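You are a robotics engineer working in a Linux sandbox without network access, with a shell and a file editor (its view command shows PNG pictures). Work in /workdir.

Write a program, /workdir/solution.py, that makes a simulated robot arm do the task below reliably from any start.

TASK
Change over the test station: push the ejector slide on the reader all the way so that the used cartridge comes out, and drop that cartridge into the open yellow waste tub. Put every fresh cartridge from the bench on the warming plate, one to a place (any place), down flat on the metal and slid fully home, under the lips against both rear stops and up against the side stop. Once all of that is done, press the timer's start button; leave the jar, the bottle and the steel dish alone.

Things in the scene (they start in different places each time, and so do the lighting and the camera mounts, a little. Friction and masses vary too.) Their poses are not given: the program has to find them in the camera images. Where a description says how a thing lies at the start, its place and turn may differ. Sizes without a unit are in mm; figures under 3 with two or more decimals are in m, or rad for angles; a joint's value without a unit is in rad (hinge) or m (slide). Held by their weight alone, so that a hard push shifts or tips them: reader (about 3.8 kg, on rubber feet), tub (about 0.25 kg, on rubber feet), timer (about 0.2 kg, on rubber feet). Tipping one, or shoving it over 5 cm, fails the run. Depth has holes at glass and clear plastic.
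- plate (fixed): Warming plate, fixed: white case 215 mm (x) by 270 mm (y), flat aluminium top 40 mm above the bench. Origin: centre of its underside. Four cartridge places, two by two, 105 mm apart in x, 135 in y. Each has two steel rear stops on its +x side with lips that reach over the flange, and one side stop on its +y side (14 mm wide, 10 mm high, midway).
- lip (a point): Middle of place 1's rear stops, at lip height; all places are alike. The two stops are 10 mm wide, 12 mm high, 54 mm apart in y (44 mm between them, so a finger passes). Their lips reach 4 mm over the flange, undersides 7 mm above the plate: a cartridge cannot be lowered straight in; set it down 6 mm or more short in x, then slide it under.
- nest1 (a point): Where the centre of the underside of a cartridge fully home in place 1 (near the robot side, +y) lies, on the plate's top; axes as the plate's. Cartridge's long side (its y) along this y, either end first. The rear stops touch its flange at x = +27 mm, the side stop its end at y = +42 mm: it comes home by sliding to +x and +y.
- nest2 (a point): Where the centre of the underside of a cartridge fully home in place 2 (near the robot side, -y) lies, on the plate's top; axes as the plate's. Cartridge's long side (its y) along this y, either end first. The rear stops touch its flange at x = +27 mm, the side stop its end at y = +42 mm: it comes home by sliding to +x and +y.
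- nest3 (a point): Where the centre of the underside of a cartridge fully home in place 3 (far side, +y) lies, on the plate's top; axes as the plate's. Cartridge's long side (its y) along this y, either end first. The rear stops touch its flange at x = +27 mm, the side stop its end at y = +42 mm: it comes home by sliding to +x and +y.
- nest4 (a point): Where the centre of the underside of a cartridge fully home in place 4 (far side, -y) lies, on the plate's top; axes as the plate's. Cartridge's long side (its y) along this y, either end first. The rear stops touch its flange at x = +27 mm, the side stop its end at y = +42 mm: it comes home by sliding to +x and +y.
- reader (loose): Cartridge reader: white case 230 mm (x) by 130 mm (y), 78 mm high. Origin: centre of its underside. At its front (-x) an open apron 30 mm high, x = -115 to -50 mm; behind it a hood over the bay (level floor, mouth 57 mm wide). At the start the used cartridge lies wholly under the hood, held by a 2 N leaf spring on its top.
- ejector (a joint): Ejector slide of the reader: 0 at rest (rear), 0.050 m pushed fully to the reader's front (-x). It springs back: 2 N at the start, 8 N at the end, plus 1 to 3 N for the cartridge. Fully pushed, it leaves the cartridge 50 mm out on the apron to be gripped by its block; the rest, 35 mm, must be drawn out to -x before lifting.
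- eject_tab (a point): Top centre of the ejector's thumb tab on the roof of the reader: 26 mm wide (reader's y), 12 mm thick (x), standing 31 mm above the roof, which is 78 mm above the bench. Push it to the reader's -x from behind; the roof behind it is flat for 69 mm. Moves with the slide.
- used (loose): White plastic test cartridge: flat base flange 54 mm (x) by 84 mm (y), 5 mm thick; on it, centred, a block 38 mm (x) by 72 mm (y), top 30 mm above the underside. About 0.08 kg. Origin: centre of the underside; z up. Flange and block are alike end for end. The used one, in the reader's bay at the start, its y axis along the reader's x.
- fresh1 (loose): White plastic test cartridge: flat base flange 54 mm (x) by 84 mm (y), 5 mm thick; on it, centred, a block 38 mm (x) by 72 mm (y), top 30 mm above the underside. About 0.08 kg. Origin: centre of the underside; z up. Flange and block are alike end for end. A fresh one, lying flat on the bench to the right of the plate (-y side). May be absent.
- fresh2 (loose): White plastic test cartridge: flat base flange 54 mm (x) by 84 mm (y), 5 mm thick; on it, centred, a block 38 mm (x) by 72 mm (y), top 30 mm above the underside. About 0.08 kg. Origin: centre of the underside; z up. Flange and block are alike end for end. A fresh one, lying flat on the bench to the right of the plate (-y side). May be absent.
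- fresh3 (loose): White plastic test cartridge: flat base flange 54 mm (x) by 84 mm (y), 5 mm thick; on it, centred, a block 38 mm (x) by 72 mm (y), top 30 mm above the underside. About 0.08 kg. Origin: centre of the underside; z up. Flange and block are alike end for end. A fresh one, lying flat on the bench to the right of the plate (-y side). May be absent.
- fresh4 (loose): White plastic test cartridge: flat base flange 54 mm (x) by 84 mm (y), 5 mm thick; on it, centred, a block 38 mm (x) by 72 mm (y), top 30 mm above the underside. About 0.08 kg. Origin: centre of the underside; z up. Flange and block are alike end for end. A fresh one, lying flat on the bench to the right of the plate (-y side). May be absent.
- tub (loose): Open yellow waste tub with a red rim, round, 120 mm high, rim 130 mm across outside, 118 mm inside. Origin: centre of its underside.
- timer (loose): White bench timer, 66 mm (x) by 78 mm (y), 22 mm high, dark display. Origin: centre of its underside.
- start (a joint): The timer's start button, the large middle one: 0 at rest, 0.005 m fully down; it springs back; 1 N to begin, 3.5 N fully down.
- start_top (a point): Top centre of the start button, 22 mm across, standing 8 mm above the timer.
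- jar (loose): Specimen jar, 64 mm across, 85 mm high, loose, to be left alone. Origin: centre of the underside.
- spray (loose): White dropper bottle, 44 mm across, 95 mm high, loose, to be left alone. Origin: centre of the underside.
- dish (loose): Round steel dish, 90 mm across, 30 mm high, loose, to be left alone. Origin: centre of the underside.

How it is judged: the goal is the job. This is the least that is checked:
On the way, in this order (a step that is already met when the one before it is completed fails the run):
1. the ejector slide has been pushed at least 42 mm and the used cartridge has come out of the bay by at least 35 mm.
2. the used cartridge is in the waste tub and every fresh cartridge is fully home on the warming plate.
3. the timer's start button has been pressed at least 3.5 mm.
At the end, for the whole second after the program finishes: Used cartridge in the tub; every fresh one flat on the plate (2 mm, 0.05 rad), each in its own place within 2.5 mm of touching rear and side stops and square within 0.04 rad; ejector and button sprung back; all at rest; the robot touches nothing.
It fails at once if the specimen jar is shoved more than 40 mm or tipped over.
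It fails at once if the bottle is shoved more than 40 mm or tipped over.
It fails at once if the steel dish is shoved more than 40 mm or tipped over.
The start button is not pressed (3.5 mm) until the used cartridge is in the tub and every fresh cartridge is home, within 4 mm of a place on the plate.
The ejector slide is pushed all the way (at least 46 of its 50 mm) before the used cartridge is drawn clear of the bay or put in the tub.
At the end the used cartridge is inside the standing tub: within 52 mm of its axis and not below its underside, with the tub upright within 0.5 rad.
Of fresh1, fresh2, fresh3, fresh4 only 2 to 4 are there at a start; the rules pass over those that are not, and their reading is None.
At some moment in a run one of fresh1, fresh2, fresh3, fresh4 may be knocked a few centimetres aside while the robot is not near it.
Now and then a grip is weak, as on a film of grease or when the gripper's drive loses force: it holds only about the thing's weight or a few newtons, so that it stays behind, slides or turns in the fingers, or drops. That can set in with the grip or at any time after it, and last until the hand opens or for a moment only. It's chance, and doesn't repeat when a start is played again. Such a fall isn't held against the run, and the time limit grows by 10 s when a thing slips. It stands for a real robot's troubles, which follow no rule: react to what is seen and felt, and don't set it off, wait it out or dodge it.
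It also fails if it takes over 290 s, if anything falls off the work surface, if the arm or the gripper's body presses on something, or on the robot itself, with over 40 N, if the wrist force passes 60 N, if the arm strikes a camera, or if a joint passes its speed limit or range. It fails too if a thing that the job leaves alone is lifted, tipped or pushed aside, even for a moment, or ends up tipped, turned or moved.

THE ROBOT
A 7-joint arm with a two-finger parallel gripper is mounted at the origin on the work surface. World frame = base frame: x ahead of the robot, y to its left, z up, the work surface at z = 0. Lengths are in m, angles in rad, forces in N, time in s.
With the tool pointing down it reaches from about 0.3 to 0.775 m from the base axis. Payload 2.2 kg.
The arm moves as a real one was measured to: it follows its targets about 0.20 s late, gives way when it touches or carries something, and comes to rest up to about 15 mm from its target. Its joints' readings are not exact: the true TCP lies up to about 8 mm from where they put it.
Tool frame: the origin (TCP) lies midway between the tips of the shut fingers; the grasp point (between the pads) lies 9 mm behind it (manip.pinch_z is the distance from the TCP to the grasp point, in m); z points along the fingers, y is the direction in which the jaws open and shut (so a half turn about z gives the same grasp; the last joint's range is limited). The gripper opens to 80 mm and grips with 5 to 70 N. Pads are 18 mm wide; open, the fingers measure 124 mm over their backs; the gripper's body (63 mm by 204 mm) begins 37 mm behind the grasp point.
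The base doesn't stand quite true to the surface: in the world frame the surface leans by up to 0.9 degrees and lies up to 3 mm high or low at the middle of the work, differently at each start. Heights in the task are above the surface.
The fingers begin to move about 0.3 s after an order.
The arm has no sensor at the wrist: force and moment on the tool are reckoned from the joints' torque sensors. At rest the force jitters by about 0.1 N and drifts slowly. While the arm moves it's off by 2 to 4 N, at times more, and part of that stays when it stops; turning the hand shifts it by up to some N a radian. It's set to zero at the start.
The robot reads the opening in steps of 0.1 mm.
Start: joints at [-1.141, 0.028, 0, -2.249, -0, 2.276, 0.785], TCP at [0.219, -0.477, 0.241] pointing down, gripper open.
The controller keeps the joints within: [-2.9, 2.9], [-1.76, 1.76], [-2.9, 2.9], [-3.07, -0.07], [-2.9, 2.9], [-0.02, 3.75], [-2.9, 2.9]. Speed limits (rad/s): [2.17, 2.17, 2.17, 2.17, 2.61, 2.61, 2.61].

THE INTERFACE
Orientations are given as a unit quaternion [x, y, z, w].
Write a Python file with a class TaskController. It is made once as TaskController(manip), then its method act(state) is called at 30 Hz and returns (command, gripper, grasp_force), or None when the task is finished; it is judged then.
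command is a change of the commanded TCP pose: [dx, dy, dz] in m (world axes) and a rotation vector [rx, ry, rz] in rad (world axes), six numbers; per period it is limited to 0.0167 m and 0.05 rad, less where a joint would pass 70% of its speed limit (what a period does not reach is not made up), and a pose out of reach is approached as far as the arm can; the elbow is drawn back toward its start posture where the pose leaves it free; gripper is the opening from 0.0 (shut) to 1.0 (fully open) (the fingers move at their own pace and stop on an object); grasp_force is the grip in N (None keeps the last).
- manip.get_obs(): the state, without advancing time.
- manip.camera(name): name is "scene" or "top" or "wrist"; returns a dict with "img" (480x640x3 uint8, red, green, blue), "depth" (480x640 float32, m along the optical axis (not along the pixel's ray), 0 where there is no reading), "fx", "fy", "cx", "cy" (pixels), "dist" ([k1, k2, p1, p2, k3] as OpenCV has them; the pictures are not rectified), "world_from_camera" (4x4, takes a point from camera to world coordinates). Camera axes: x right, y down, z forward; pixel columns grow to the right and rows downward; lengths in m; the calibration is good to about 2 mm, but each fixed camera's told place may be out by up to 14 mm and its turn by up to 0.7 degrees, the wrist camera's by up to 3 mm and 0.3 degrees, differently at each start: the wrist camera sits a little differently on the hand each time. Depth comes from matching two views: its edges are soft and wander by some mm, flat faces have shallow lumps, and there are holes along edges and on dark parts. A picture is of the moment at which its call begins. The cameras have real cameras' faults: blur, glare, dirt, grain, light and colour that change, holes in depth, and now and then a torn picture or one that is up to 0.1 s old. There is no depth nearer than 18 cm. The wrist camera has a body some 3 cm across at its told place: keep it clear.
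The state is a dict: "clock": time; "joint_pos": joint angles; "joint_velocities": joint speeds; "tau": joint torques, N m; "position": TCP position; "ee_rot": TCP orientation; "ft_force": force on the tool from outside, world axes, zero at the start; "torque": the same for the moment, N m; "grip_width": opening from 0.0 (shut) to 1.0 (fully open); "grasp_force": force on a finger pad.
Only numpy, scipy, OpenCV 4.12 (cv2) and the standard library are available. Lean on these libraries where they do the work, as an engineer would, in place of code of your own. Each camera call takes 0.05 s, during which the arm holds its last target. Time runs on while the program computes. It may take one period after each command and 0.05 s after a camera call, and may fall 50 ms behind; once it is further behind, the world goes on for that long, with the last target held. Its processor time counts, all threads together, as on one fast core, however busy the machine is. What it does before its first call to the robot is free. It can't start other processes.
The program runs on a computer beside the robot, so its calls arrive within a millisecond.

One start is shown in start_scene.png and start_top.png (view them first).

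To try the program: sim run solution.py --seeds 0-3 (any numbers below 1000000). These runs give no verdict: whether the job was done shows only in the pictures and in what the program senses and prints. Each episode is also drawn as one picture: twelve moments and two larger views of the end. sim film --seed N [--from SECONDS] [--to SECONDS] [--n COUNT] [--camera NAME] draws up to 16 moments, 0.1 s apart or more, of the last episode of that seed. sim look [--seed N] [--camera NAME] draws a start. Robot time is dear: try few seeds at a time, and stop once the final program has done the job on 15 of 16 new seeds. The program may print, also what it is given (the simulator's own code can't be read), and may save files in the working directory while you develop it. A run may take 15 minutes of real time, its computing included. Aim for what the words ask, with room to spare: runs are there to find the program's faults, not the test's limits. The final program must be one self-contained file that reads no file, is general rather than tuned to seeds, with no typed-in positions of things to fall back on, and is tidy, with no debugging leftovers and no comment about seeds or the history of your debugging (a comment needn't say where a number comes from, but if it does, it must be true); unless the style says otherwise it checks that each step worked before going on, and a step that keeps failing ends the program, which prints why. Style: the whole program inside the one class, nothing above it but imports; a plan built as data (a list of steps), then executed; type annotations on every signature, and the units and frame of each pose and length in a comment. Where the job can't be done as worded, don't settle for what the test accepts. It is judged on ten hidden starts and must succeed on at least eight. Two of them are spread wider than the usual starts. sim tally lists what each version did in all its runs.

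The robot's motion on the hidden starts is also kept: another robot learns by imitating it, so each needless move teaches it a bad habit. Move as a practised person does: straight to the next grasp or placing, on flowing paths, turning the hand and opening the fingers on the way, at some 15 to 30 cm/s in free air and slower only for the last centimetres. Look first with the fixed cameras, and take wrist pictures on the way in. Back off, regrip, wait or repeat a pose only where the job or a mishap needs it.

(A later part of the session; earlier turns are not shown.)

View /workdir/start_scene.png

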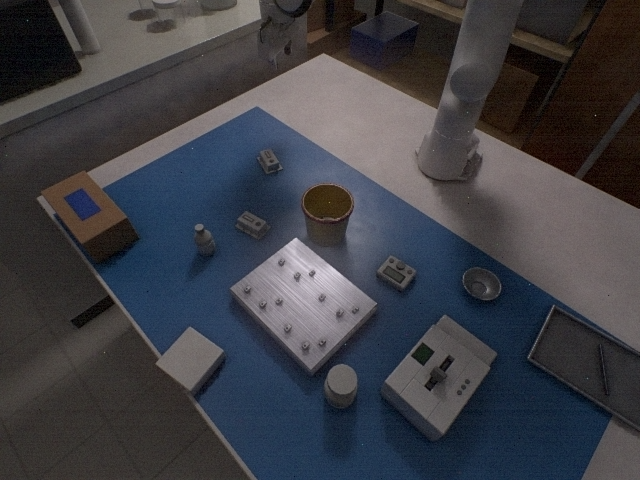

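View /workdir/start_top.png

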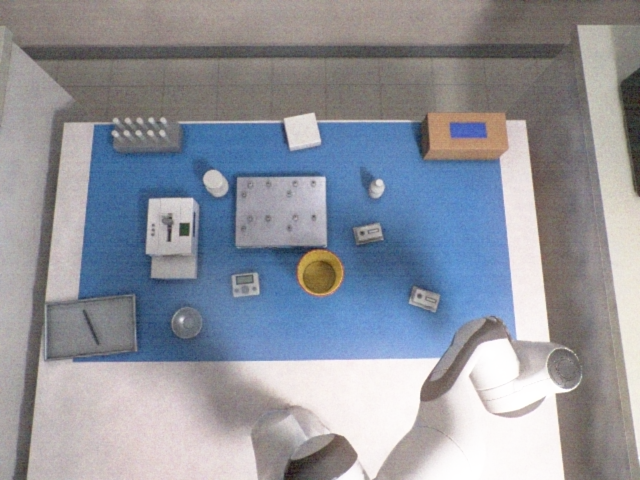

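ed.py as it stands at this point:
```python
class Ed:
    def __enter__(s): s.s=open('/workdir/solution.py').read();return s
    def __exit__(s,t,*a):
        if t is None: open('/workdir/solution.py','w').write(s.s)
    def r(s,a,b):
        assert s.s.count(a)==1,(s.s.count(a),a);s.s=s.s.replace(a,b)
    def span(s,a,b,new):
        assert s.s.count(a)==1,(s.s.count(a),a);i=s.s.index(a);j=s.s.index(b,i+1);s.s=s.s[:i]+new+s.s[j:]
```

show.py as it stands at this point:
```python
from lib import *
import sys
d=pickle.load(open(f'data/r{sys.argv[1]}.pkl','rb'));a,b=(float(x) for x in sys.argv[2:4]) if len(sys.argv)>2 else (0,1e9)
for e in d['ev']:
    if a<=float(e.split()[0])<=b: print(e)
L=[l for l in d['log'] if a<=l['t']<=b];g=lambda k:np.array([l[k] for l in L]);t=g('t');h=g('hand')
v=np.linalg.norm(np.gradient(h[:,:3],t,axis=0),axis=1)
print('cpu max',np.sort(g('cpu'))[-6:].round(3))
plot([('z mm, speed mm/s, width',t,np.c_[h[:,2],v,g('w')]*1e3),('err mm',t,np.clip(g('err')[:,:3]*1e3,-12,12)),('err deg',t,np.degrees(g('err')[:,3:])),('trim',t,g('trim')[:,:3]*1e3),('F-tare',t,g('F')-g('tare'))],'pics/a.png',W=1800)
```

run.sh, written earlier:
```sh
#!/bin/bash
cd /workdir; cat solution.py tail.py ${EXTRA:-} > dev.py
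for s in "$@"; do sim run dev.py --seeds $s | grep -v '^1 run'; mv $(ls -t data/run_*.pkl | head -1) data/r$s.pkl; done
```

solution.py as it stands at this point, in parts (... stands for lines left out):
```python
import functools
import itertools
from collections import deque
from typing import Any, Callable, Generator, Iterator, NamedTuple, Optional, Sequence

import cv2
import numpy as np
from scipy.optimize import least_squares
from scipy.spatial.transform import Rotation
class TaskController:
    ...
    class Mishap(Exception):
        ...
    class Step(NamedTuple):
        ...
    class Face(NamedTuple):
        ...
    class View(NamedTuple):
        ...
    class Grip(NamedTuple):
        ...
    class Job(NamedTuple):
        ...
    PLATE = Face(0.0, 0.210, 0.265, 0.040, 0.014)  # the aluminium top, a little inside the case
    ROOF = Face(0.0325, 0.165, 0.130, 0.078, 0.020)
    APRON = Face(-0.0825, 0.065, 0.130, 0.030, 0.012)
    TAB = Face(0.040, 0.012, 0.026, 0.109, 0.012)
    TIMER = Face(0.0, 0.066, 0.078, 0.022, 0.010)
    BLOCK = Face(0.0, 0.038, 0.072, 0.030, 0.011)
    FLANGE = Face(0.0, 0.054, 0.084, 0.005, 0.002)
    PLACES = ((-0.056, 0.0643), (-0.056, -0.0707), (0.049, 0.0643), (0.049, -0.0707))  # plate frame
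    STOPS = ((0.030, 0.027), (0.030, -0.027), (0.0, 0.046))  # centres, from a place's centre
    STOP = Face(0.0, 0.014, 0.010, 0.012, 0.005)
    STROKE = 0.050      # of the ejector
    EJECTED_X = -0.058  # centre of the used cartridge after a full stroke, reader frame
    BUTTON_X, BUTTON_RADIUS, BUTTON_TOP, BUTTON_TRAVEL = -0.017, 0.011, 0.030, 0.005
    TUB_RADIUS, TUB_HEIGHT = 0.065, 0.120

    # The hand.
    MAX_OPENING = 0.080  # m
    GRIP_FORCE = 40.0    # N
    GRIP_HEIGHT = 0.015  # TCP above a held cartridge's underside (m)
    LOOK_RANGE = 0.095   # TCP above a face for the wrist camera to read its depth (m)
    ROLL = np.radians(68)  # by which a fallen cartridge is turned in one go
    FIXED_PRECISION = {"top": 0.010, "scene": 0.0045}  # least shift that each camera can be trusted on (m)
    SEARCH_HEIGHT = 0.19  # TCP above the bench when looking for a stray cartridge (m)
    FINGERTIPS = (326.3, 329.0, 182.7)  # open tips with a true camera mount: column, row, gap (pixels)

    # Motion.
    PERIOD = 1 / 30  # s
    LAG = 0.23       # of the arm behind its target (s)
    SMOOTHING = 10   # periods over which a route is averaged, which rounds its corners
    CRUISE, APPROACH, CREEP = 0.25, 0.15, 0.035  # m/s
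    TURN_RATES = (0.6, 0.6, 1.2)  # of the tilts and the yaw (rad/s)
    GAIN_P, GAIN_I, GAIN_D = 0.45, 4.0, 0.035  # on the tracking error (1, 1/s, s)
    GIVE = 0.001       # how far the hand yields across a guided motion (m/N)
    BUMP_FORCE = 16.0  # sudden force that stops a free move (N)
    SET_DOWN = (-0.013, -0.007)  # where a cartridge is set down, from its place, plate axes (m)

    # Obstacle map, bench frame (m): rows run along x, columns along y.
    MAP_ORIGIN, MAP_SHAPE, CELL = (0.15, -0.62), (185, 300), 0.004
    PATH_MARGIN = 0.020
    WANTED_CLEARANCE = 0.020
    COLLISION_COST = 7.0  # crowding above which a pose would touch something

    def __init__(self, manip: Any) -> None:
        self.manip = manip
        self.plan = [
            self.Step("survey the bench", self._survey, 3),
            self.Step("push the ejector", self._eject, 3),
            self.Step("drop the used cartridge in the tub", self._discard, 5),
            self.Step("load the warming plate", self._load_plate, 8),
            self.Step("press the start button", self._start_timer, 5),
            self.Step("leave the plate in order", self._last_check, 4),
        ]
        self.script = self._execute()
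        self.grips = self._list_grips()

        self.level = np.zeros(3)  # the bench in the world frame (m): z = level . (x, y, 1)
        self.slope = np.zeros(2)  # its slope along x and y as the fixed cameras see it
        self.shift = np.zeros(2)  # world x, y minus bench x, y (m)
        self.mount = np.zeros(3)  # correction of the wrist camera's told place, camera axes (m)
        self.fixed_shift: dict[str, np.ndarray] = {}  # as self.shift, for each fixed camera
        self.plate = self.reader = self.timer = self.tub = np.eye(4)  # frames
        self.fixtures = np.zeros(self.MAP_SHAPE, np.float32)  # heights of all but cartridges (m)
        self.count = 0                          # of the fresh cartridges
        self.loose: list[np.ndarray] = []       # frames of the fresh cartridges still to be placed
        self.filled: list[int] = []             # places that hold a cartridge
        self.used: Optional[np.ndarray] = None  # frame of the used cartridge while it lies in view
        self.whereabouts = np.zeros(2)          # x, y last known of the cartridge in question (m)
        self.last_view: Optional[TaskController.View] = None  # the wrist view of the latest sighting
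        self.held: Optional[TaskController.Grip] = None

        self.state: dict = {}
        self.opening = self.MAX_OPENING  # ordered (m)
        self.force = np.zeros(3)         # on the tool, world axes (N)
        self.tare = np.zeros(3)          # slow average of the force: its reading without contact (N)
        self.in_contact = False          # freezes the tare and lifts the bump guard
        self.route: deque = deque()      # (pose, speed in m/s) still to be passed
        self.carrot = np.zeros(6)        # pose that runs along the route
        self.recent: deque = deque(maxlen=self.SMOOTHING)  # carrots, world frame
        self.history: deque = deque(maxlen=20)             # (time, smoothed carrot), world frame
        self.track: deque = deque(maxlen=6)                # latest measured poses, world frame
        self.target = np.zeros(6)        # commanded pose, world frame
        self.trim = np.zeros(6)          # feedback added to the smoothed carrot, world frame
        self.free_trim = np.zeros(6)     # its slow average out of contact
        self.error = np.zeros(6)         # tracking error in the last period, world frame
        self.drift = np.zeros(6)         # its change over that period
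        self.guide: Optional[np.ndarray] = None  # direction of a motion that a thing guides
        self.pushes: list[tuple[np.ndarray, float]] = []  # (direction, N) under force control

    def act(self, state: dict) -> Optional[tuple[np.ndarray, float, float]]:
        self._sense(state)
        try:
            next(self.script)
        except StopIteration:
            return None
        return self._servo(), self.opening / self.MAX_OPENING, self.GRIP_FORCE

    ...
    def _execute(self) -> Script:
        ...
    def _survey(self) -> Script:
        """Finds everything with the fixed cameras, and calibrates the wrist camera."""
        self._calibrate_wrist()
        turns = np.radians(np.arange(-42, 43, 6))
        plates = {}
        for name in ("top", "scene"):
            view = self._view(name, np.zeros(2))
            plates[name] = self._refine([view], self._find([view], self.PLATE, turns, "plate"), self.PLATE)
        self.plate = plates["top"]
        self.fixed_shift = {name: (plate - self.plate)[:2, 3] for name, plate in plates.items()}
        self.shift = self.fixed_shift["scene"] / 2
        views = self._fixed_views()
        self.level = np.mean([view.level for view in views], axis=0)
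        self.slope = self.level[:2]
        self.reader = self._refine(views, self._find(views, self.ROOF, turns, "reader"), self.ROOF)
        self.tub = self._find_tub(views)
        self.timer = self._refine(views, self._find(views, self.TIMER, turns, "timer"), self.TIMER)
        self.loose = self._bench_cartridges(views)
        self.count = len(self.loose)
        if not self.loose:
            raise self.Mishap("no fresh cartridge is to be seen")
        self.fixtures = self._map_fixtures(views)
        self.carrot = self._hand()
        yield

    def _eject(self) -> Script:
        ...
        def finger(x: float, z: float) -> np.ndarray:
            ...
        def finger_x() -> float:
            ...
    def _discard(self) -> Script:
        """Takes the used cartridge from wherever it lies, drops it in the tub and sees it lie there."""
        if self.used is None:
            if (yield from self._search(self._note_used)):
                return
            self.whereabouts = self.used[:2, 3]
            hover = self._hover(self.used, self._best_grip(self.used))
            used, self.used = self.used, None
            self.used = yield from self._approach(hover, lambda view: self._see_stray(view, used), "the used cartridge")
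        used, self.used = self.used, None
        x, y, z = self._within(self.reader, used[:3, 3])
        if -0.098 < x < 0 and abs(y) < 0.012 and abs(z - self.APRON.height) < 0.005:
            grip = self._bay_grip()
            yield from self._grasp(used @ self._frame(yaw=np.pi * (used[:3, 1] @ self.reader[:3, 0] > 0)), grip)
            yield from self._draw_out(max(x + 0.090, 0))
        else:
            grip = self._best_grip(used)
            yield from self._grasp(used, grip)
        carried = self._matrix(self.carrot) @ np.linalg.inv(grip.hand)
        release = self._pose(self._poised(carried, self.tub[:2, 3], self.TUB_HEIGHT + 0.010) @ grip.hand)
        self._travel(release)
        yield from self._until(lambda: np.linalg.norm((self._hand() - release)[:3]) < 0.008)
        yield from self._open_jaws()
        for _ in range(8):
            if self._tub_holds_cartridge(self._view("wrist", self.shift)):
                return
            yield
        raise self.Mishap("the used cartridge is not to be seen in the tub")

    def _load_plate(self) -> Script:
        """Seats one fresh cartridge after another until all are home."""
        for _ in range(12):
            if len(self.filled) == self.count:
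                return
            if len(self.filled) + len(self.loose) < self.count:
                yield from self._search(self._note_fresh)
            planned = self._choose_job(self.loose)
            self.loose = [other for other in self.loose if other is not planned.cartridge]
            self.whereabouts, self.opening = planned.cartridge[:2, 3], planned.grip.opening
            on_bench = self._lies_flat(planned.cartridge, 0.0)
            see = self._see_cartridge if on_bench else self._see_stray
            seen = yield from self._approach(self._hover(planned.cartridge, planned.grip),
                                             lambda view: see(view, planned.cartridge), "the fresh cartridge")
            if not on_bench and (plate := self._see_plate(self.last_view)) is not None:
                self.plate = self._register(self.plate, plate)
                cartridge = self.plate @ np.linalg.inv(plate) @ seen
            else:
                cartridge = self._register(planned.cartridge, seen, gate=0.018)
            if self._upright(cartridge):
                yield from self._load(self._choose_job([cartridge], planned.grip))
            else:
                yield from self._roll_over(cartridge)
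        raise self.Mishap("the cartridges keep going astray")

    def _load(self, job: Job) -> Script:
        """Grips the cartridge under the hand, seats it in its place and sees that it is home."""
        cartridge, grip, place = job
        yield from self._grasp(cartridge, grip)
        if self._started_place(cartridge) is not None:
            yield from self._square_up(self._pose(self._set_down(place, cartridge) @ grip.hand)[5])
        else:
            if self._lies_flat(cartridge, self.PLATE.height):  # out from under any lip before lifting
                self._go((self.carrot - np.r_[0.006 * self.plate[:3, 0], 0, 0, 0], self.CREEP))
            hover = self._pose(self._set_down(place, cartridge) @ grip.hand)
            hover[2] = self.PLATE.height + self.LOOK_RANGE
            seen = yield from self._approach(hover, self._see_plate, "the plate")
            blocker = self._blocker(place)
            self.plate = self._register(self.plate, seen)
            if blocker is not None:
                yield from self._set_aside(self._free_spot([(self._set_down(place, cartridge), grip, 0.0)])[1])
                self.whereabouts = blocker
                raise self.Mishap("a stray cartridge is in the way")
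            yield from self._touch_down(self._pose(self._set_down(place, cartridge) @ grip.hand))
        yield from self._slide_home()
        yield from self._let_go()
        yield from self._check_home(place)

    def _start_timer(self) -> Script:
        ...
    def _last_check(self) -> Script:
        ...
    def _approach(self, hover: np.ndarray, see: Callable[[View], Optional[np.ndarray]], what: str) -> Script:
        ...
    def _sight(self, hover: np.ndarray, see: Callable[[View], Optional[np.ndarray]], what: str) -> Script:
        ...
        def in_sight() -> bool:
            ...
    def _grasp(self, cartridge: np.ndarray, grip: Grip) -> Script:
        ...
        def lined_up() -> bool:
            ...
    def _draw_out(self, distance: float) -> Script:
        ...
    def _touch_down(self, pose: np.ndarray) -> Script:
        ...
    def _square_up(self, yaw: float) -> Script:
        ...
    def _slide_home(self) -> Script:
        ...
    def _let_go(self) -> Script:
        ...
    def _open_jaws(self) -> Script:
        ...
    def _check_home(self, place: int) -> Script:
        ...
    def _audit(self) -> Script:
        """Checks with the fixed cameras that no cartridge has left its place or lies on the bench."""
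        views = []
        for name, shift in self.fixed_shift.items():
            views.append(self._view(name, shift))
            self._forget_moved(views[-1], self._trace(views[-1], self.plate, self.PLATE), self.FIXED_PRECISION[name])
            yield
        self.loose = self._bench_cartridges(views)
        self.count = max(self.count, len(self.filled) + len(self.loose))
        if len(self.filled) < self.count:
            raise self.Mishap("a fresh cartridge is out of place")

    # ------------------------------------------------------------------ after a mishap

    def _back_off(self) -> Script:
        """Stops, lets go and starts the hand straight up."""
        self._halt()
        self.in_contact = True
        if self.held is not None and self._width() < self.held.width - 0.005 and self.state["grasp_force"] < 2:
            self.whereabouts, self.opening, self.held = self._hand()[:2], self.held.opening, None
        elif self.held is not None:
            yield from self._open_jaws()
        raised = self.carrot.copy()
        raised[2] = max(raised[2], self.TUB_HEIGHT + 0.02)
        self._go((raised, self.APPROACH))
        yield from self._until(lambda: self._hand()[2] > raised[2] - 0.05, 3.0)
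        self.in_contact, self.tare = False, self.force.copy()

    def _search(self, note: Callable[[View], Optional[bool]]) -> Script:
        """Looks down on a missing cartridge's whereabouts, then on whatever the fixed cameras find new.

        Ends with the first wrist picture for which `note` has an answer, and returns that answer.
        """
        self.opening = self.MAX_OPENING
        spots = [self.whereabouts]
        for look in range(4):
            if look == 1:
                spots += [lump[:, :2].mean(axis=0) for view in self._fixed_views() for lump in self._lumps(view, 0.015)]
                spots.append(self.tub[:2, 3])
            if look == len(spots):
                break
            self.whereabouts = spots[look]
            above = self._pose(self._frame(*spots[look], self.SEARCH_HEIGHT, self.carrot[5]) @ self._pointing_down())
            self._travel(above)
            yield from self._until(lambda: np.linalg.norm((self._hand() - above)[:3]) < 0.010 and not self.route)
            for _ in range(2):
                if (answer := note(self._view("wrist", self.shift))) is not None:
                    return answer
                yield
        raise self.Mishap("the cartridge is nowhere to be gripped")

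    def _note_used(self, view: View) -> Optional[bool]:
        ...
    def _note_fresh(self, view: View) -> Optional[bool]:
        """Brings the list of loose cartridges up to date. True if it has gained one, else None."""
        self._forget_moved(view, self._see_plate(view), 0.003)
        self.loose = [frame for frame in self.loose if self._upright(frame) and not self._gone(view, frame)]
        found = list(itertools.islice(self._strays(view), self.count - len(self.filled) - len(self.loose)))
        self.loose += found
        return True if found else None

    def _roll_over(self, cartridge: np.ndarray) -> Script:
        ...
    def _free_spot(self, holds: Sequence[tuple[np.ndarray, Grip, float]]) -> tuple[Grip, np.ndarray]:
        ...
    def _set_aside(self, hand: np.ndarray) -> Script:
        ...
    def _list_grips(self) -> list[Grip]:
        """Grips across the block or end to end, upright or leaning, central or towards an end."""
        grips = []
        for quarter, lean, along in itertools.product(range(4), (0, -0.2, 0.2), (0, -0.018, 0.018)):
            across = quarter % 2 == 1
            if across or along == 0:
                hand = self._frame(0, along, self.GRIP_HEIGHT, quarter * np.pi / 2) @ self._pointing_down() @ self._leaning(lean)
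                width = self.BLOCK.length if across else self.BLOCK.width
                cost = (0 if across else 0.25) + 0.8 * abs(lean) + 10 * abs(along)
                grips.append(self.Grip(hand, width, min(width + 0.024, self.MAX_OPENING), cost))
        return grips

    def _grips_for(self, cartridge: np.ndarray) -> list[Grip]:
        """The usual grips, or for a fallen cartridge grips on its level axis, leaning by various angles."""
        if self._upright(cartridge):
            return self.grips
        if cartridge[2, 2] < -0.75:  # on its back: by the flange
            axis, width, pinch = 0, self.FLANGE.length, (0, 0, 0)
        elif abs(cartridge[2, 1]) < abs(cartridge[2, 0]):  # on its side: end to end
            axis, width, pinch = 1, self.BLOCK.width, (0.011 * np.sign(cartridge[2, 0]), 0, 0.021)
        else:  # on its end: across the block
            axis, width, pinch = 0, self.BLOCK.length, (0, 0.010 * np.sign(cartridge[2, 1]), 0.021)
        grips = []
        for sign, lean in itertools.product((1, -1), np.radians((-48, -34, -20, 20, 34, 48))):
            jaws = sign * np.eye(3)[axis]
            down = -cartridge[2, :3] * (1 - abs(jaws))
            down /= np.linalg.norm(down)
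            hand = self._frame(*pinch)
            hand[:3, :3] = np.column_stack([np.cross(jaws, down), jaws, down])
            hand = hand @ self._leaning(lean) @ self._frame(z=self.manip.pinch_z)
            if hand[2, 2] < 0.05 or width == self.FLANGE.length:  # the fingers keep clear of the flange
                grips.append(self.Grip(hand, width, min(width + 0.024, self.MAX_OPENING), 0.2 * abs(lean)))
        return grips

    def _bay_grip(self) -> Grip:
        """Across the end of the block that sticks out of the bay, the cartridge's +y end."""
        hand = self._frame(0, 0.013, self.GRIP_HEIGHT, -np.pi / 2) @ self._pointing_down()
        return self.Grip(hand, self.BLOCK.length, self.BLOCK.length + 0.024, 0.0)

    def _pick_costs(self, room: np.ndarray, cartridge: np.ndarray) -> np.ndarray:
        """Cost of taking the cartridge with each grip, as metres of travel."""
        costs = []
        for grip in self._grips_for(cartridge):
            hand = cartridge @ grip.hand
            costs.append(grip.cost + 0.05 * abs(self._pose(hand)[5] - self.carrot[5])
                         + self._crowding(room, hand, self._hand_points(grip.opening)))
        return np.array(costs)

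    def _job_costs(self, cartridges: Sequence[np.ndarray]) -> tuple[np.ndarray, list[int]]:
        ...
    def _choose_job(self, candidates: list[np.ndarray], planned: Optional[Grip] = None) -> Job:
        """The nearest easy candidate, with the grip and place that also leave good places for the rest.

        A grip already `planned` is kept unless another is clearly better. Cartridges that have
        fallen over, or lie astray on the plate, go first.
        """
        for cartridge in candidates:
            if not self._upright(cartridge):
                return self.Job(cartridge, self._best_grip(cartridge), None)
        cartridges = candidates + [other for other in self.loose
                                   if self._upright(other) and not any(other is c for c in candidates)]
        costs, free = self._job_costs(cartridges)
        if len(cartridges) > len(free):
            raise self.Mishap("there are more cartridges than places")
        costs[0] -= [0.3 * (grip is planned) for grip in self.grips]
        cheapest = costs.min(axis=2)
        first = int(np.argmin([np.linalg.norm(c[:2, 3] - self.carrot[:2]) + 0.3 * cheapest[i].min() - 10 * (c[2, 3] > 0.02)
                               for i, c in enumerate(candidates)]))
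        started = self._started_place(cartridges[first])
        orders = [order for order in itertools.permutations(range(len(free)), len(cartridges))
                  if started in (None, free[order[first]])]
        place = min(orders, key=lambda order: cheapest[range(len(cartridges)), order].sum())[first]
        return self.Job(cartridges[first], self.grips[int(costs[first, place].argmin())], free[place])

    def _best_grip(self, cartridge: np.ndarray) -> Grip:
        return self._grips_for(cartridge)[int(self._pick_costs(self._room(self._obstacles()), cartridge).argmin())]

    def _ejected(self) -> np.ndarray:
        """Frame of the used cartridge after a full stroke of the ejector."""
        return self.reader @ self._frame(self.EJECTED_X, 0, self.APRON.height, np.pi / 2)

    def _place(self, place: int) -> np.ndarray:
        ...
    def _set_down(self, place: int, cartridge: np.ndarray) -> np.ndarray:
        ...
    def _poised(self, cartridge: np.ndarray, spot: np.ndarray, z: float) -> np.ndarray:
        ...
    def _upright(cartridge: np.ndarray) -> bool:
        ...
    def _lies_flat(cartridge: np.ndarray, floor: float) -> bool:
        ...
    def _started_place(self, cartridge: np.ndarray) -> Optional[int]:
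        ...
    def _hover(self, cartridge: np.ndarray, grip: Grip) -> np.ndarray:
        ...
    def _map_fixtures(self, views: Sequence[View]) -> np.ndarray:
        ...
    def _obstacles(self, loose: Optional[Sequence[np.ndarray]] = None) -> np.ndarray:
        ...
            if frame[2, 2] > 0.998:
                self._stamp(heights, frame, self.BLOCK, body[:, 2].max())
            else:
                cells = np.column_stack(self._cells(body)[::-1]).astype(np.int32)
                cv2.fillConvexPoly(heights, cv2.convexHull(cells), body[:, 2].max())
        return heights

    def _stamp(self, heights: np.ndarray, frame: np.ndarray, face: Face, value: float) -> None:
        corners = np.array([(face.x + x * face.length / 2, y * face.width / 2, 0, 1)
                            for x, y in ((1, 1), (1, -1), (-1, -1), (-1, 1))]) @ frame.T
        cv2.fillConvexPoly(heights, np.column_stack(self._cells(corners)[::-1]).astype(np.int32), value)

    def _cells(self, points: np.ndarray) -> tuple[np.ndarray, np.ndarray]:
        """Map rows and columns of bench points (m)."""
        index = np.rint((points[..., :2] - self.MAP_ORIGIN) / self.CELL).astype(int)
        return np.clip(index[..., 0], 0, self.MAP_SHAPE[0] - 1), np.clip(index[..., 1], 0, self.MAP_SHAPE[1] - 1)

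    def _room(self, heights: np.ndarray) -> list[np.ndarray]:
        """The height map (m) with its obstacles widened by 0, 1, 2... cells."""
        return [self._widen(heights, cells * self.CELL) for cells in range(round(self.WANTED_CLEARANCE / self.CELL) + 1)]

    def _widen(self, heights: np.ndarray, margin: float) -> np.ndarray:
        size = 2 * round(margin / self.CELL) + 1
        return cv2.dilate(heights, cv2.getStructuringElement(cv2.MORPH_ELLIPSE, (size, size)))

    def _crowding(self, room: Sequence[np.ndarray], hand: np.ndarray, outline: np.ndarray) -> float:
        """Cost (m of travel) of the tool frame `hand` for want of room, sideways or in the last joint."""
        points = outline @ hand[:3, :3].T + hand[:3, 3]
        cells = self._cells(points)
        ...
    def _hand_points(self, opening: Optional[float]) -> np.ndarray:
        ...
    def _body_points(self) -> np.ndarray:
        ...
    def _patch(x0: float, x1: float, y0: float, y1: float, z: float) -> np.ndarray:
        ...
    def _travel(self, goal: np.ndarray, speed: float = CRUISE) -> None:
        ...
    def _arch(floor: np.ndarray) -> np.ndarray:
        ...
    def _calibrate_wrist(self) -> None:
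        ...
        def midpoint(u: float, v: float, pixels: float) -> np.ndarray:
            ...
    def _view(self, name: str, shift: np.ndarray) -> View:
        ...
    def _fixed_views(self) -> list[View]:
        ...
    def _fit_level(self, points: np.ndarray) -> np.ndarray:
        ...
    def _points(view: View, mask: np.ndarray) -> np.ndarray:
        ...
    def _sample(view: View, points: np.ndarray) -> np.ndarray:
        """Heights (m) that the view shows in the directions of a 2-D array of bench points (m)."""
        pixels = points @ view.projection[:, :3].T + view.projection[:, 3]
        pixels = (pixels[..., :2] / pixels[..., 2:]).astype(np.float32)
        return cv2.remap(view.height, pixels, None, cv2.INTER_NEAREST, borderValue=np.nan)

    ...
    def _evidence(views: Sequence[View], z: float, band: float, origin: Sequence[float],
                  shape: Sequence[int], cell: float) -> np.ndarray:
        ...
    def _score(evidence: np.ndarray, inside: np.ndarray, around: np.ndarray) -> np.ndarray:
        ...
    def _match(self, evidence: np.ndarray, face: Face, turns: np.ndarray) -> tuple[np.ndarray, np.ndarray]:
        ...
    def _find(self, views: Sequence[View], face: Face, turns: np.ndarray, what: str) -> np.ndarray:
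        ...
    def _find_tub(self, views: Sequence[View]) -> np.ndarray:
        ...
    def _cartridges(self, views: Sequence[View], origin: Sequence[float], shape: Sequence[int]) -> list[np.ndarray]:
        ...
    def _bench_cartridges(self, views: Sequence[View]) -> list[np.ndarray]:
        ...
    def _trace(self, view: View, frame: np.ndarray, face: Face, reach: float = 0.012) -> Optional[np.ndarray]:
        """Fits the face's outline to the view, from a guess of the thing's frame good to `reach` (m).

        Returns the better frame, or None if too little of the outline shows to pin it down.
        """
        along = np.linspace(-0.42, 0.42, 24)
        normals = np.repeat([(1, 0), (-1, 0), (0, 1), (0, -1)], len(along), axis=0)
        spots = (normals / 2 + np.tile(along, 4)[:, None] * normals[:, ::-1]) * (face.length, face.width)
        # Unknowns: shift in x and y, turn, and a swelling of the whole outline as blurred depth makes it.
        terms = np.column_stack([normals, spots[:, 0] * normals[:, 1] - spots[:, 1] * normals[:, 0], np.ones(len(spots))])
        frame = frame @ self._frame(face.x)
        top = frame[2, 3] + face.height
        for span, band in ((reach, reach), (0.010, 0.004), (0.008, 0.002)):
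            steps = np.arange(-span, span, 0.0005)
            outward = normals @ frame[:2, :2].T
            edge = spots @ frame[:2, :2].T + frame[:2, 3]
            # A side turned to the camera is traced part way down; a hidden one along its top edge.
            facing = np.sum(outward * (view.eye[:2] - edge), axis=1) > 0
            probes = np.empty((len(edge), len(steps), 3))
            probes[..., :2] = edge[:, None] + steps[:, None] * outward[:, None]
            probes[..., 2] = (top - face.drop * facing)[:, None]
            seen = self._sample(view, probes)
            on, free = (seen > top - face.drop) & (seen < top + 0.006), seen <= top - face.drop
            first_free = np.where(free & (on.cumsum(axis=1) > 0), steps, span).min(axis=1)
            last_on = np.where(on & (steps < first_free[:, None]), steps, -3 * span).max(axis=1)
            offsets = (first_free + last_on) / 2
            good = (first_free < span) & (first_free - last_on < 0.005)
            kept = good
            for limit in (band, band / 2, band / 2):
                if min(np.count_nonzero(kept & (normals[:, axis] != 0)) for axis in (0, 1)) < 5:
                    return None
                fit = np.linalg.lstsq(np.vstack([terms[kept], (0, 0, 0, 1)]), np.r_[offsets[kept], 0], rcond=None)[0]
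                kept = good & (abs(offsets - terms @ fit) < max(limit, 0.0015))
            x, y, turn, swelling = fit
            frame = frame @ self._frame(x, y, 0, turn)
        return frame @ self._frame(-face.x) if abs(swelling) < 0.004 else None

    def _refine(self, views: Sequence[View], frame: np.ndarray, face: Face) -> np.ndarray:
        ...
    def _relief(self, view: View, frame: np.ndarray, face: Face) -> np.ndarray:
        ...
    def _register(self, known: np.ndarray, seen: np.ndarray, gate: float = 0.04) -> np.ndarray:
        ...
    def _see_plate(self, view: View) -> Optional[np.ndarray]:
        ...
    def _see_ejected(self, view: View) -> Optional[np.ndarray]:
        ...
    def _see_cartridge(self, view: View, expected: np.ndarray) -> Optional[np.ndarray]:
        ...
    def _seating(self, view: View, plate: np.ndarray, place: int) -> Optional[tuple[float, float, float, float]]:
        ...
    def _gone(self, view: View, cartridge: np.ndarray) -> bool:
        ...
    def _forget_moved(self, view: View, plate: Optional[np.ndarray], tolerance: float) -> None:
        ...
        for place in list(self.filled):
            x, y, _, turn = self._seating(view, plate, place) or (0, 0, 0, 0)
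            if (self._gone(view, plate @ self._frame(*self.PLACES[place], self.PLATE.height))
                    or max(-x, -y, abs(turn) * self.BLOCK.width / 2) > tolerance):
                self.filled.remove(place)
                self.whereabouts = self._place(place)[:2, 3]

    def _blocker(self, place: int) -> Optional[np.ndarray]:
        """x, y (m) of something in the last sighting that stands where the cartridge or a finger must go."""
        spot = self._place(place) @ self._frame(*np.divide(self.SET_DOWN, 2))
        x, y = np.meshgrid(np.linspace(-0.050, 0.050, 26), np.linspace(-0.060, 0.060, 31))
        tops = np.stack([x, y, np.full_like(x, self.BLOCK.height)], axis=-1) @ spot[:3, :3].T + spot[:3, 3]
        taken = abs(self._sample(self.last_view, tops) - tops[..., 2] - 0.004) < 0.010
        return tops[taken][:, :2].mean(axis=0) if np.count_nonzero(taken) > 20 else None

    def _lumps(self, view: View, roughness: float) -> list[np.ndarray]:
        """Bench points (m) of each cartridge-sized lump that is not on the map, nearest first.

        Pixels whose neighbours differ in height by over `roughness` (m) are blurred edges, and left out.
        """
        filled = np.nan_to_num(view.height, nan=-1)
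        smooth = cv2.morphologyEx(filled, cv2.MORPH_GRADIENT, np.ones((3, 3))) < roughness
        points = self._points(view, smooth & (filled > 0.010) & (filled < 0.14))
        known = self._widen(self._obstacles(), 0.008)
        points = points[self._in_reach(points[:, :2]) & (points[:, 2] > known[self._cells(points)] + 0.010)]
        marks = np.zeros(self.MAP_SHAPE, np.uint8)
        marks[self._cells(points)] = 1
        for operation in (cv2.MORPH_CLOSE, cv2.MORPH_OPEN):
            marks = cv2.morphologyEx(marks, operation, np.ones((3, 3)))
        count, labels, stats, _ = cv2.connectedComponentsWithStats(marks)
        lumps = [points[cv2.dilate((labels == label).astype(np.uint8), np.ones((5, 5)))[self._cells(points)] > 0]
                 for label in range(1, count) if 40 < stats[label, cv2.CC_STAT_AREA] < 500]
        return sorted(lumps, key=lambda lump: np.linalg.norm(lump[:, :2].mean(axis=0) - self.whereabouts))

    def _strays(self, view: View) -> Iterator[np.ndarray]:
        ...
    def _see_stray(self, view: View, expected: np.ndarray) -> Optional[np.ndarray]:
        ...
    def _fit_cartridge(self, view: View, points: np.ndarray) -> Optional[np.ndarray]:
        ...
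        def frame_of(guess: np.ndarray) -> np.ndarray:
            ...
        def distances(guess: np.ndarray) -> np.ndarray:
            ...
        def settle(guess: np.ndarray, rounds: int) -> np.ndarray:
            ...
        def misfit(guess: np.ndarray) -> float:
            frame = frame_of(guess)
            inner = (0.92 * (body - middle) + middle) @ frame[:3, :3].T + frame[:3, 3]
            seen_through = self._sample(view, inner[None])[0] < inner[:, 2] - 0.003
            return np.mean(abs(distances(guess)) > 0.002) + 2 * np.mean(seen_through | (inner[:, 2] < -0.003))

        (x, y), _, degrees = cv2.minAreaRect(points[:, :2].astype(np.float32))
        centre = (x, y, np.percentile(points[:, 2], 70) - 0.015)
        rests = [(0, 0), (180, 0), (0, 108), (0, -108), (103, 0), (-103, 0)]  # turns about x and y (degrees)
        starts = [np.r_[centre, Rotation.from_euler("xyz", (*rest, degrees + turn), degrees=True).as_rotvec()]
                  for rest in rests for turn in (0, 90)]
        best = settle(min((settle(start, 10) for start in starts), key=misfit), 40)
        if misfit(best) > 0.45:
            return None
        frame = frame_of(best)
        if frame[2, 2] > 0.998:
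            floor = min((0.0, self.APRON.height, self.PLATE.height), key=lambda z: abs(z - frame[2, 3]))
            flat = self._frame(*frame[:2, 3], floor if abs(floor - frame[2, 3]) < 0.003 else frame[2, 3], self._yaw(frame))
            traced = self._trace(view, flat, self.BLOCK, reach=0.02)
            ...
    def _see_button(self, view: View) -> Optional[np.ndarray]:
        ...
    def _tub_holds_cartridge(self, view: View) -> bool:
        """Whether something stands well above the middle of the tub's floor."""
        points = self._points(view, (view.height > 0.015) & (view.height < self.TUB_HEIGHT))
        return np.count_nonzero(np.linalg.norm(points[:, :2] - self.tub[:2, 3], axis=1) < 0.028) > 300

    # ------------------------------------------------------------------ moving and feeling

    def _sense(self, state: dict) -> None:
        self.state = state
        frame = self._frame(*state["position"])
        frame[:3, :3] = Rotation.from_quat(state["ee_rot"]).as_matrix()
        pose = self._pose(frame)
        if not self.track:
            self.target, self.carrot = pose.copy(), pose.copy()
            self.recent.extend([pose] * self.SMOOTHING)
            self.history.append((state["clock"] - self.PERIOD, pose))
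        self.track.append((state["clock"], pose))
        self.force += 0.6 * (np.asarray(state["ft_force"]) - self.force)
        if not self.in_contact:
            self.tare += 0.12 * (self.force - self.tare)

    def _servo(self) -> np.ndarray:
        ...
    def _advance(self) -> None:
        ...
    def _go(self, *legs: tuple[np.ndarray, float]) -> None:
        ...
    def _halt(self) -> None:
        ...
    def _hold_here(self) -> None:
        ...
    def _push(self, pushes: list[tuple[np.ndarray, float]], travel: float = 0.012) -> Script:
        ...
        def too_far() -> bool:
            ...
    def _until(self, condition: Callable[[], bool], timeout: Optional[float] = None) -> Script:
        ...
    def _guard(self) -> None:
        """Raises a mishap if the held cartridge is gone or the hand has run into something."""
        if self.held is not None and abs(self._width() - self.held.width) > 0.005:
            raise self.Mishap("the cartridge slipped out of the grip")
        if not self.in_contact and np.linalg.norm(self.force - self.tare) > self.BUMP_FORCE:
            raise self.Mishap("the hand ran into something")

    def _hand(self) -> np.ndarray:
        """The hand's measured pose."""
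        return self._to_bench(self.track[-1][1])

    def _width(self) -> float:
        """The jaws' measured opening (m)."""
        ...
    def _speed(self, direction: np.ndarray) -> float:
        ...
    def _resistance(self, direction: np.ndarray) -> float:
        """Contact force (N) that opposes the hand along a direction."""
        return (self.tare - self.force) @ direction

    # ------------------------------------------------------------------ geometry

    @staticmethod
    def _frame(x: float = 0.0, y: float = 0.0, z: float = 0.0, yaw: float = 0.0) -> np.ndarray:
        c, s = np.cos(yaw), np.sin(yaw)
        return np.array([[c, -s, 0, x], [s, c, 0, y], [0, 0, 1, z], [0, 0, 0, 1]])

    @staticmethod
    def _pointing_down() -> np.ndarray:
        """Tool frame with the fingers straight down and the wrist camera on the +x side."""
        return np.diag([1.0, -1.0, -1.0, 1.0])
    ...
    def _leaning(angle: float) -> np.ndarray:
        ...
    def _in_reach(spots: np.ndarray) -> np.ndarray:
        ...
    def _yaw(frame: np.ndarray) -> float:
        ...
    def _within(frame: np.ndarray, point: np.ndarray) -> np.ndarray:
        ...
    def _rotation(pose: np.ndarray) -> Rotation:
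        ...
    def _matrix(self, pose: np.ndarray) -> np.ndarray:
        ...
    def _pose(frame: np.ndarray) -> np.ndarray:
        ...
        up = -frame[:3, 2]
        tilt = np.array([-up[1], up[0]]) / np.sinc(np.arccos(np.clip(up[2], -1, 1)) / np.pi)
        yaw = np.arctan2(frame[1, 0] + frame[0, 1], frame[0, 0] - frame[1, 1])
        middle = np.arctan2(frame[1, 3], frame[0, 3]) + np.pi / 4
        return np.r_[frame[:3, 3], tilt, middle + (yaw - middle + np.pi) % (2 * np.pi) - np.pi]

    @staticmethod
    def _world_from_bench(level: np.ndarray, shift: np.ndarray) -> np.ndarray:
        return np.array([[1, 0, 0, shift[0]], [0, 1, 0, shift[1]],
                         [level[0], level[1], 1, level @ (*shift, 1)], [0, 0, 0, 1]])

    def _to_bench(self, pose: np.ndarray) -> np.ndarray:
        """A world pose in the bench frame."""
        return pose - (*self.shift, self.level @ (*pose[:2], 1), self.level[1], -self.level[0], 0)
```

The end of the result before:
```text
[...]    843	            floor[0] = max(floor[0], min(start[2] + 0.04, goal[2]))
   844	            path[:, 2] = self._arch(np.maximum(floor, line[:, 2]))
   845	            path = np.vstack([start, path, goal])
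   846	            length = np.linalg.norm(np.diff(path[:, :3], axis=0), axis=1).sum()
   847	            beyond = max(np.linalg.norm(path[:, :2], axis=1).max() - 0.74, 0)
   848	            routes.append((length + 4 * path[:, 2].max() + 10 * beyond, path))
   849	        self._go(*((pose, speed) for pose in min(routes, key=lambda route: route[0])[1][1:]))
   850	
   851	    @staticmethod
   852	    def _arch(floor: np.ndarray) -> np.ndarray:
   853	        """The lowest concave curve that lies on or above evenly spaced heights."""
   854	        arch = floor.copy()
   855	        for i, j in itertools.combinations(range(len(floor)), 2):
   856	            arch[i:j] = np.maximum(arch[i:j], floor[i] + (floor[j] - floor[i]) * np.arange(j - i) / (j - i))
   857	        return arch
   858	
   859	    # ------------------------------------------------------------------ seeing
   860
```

```bash
cd /workdir; python3 - <<'E'
from ed import Ed
with Ed() as e:
    e.r("import functools\n","import contextlib\nimport functools\n")
    e.span("    def _back_off(","    def _search(",'''    def _back_off(self) -> Script:
        """Stops, gets rid of what the hand holds and starts it straight up."""
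        self._halt()
        if self.held is not None and not self.in_contact and not self._slipped():
            with contextlib.suppress(self.Mishap):
                yield from self._set_aside(self._free_spot([(self._carried(), self.held, 0.0)])[1])
            self._halt()
        self.in_contact = True
        if self.held is not None and self._slipped() and self.state["grasp_force"] < 2:
            self.whereabouts, self.opening, self.held = self._hand()[:2], self.held.opening, None
        elif self.held is not None:
            yield from self._open_jaws()
        raised = self.carrot.copy()
        raised[2] = max(raised[2], self.TUB_HEIGHT + 0.02)
        self._go((raised, self.APPROACH))
        yield from self._until(lambda: self._hand()[2] > raised[2] - 0.05, 3.0)
        self.in_contact, self.tare = False, self.force.copy()

''')
    e.r("if self.held is not None and abs(self._width() - self.held.width) > 0.005:","if self.held is not None and self._slipped():")
    e.r("    def _hand(self)",'''    def _slipped(self) -> bool:
        """Whether the jaws no longer span the cartridge that they gripped."""
        return abs(self._width() - self.held.width) > 0.005

    def _carried(self) -> np.ndarray:
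        """Frame of the held cartridge."""
        return self._matrix(self.carrot) @ np.linalg.inv(self.held.hand)

    def _hand(self)''')
    e.r("""        carried = self._matrix(self.carrot) @ np.linalg.inv(grip.hand)
        release = self._pose(self._poised(carried,""","""        release = self._pose(self._poised(self._carried(),""")
    e.span("            blocker = self._blocker(place)","            yield from self._touch_down","""            self._forget_moved(self.last_view, seen, 0.004)
            if self._blocked(self.last_view, seen, place):
                raise self.Mishap("a stray cartridge is in the way")
            self.plate = self._register(self.plate, seen)
""")
    e.span("    def _blocker(","    def _lumps(",'''    def _blocked(self, view: View, plate: np.ndarray, place: int) -> bool:
        """Whether something stands on the view's `plate` where a cartridge or a finger must go at the place."""
        spot = plate @ self._frame(*np.add(self.PLACES[place], np.divide(self.SET_DOWN, 2)), self.PLATE.height)
        x, y = np.meshgrid(np.linspace(-0.050, 0.050, 26), np.linspace(-0.060, 0.060, 31))
        tops = np.stack([x, y, np.full_like(x, self.BLOCK.height)], axis=-1) @ spot[:3, :3].T + spot[:3, 3]
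        return np.count_nonzero(abs(self._sample(view, tops) - tops[..., 2] - 0.004) < 0.010) > 20

''')
    e.r("""            if len(self.filled) == self.count:
                return
            if len(self.filled) + len""","""            if len(self.filled) >= self.count and not self.loose:
                return
            while len(self.filled) + len""")
    e.r("""            if self._upright(cartridge):
                yield from self._load(""","""            self.count = max(self.count, len(self.filled) + 1)
            if self._upright(cartridge):
                yield from self._load(""")
    e.r("""        self.loose = self._bench_cartridges(views)
        self.count = max(self.count, len(self.filled) + len(self.loose))
        if len(self.filled) < self.count:""","""        if not self.bench_rechecked:
            self.loose, self.bench_rechecked = self._bench_cartridges(views), True
        if self.loose or len(self.filled) < self.count:""")
    e.r("has left its place or lies on the bench.","has left its place and, once, that none was overlooked.")
    e.r("        self.last_view: Optional[TaskController.View] = None  # the wrist view of the latest sighting\n        self.held: Optional[TaskController.Grip] = None\n","        self.bench_rechecked = False\n        self.last_view: Optional[TaskController.View] = None  # the wrist view of the latest sighting\n        self.held: Optional[TaskController.Grip] = None       # the grip on the cartridge in hand\n")
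    e.r("if self._upright(frame) and not self._gone(view, frame)]","if not (self._upright(frame) and self._gone(view, frame))]")
    e.r("""        found = list(itertools.islice(self._strays(view), self.count - len(self.filled) - len(self.loose)))
""","""        missing = max(self.count - len(self.filled) - len(self.loose), 0)
        found = list(itertools.islice(self._strays(view), missing))
""")
    # tidying
    e.r("""                hand = self._frame(0, along, self.GRIP_HEIGHT, quarter * np.pi / 2) @ self._pointing_down() @ self._leaning(lean)
""","""                hand = (self._frame(0, along, self.GRIP_HEIGHT, quarter * np.pi / 2)
                        @ self._pointing_down() @ self._leaning(lean))
""")
    e.r("""        first = int(np.argmin([np.linalg.norm(c[:2, 3] - self.carrot[:2]) + 0.3 * cheapest[i].min() - 10 * (c[2, 3] > 0.02)
                               for i, c in enumerate(candidates)]))
""","""        first = min(range(len(candidates)), key=lambda i: (
            candidates[i][2, 3] < 0.02,
            np.linalg.norm(candidates[i][:2, 3] - self.carrot[:2]) + 0.3 * cheapest[i].min()))
""")
    e.r("        return [self._widen(heights, cells * self.CELL) for cells in range(round(self.WANTED_CLEARANCE / self.CELL) + 1)]","        return [self._widen(heights, margin) for margin in np.arange(0, self.WANTED_CLEARANCE + 1e-6, self.CELL)]")
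    e.r("def _pick_costs(self, room: np.ndarray,","def _pick_costs(self, room: Sequence[np.ndarray],")
    e.r("""        terms = np.column_stack([normals, spots[:, 0] * normals[:, 1] - spots[:, 1] * normals[:, 0], np.ones(len(spots))])
""","""        levers = spots[:, 0] * normals[:, 1] - spots[:, 1] * normals[:, 0]
        terms = np.column_stack([normals, levers, np.ones(len(spots))])
""")
    e.r("""            flat = self._frame(*frame[:2, 3], floor if abs(floor - frame[2, 3]) < 0.003 else frame[2, 3], self._yaw(frame))
""","""            z = floor if self._lies_flat(frame, floor) else frame[2, 3]
            flat = self._frame(*frame[:2, 3], z, self._yaw(frame))
""")
    e.span("    # The hand.","    # Motion.",'''    # The hand.
    MAX_OPENING = 0.080    # m
    GRIP_FORCE = 40.0      # N
    GRIP_HEIGHT = 0.015    # TCP above a held cartridge's underside (m)
    ROLL = np.radians(68)  # by which a fallen cartridge is turned in one go (rad)

    # The cameras.
    LOOK_RANGE = 0.095    # TCP above a face for the wrist camera to read its depth (m)
    SEARCH_HEIGHT = 0.19  # TCP above the bench when looking for a stray cartridge (m)
    FINGERTIPS = (326.3, 329.0, 182.7)  # the open tips in the average wrist picture: column, row, gap (pixels)
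    FIXED_PRECISION = {"top": 0.010, "scene": 0.0045}  # least shift that each camera can be trusted on (m)

''')
    e.r("""    PATH_MARGIN = 0.020
    WANTED_CLEARANCE = 0.020
    COLLISION_COST = 7.0  # crowding above which a pose would touch something""","""    PATH_MARGIN = 0.020       # kept beside and above obstacles when travelling (m)
    WANTED_CLEARANCE = 0.020  # beside the hand at a grip; less than this costs extra (m)
    COLLISION_COST = 7.0      # cost (m of travel) above which a move would touch something""")
    e.r('''        """Heights (m) that the view shows''','''        """Heights (m) that the view shows''')
    e.r("    def _stamp(self, heights: np.ndarray, frame: np.ndarray, face: Face, value: float) -> None:\n",'    def _stamp(self, heights: np.ndarray, frame: np.ndarray, face: Face, value: float) -> None:\n        """Sets the map to `value` (m) under a face of the thing at `frame`."""\n')
    e.r("margin: float) -> np.ndarray:\n",'margin: float) -> np.ndarray:\n        """The height map with every obstacle grown sideways by `margin` (m)."""\n')
    e.r("    def _sense(self, state: dict) -> None:\n",'    def _sense(self, state: dict) -> None:\n        """Takes in this period\'s readings."""\n')
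    e.r("yaw: float = 0.0) -> np.ndarray:\n",'yaw: float = 0.0) -> np.ndarray:\n        """A shift (m) with a turn about z (rad)."""\n')
    e.r("shift: np.ndarray) -> np.ndarray:\n        return np.array([[1, 0, 0, shift",'shift: np.ndarray) -> np.ndarray:\n        """Takes bench points to world points (m), for a `level` and `shift` like the attributes so named."""\n        return np.array([[1, 0, 0, shift')
    e.r("    def act(self, state: dict) -> Optional[tuple[np.ndarray, float, float]]:\n",'    def act(self, state: dict) -> Optional[tuple[np.ndarray, float, float]]:\n        """One period: the change of the commanded pose (m, rad, world axes), the opening and the grip (N)."""\n')
    e.r("    def _best_grip(self, cartridge: np.ndarray) -> Grip:\n",'    def _best_grip(self, cartridge: np.ndarray) -> Grip:\n        """The grip with which the cartridge is most easily picked up."""\n')
E
grep -o "def [a-z_]*" solution.py | sort | uniq -d; awk 'length>120{print NR": "length}' solution.py
cat > flip.py <<'E'

# test only: first lay one cartridge on its back, later hide a filled place from the planner
Logged=TaskController
class TaskController(Logged):
    def __init__(s,m):
        super().__init__(m);s.plan[1:3]=[s.Step('flip',s.flip,2)];s.hid=0
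    def flip(s):
        for k in range(2):
            while len(s.loose)<s.count: yield from s._search(s._note_fresh)
            c=min(s.loose,key=lambda c:c[2,2]*5+c[1,3]);s.loose=[o for o in s.loose if o is not c];s.whereabouts=c[:2,3]
            c0=c;c=yield from s._approach(s._hover(c,s._best_grip(c)),lambda v:s._see_stray(v,c0),'x')
            s._upright=lambda c:False
            costs=s._pick_costs(s._room(s._obstacles()),c)
            rolls=[(c@g.hand@s._leaning(r)@np.linalg.inv(g.hand),g,q) for g,q in zip(s._grips_for(c),costs) for r in((-1.43,1.43) if k==0 else (-1.2,1.2))]
            del s._upright
            g,h=s._free_spot([r for r in rolls if r[0][2,2]<c[2,2]-.4])
            yield from s._grasp(c,g);yield from s._set_aside(h)
        s.note('FLIPPED')
    def _load(s,job):
        if len(s.filled)==1 and not s.hid:
            s.hid=1;p=s.filled.pop();job=job._replace(place=p)
        yield from super()._load(job)
E
EXTRA=flip.py ./run.sh 5; python3 show.py 5 | grep -E 'FLIP|FIT|!!|SEAT|> _grasp|roll|aside|cpu' | awk '!/FIT/{if(f)print f;f="";print} /FIT/{f=$0}' | sed 's/array//g'
```

```text
seed 5: ran (13.86 s, 0.68 s of it while the program computed)
  peaks (forces smoothed over 0.04 s; joint_speed as a share of its limit): {'wrist_N': 1.91, 'joint_speed': 0.34}
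  printed:
    11.5 s, flip, try 1: there is no room to lay the cartridge down
    12.3 s, flip, try 2: there is no room to lay the cartridge down
    Giving up: could not flip in 2 tries.
seed 5 drawn, picture: /workdir/pics/film_102_5.png
2.00   FIT 415 [ 537. -386.   29.] (([ 537.2, -380.6,    0. ]), ([0., 0., 1.]), 177)
2.00 > _grasp 0.038 0.12
4.63 > _set_aside
9.07 < _set_aside [ 567.2 -373.    40.8] F [-0.1 -0.2  0.3] w 60.5
12.34   FIT 427 [ 565. -386.   57.] (([ 563.9, -392.8,   41.8]), ([ 0.01,  0.97, -0.23]), 176)
cpu max [0.22  0.252 0.254 0.426 0.438 0.513]
```

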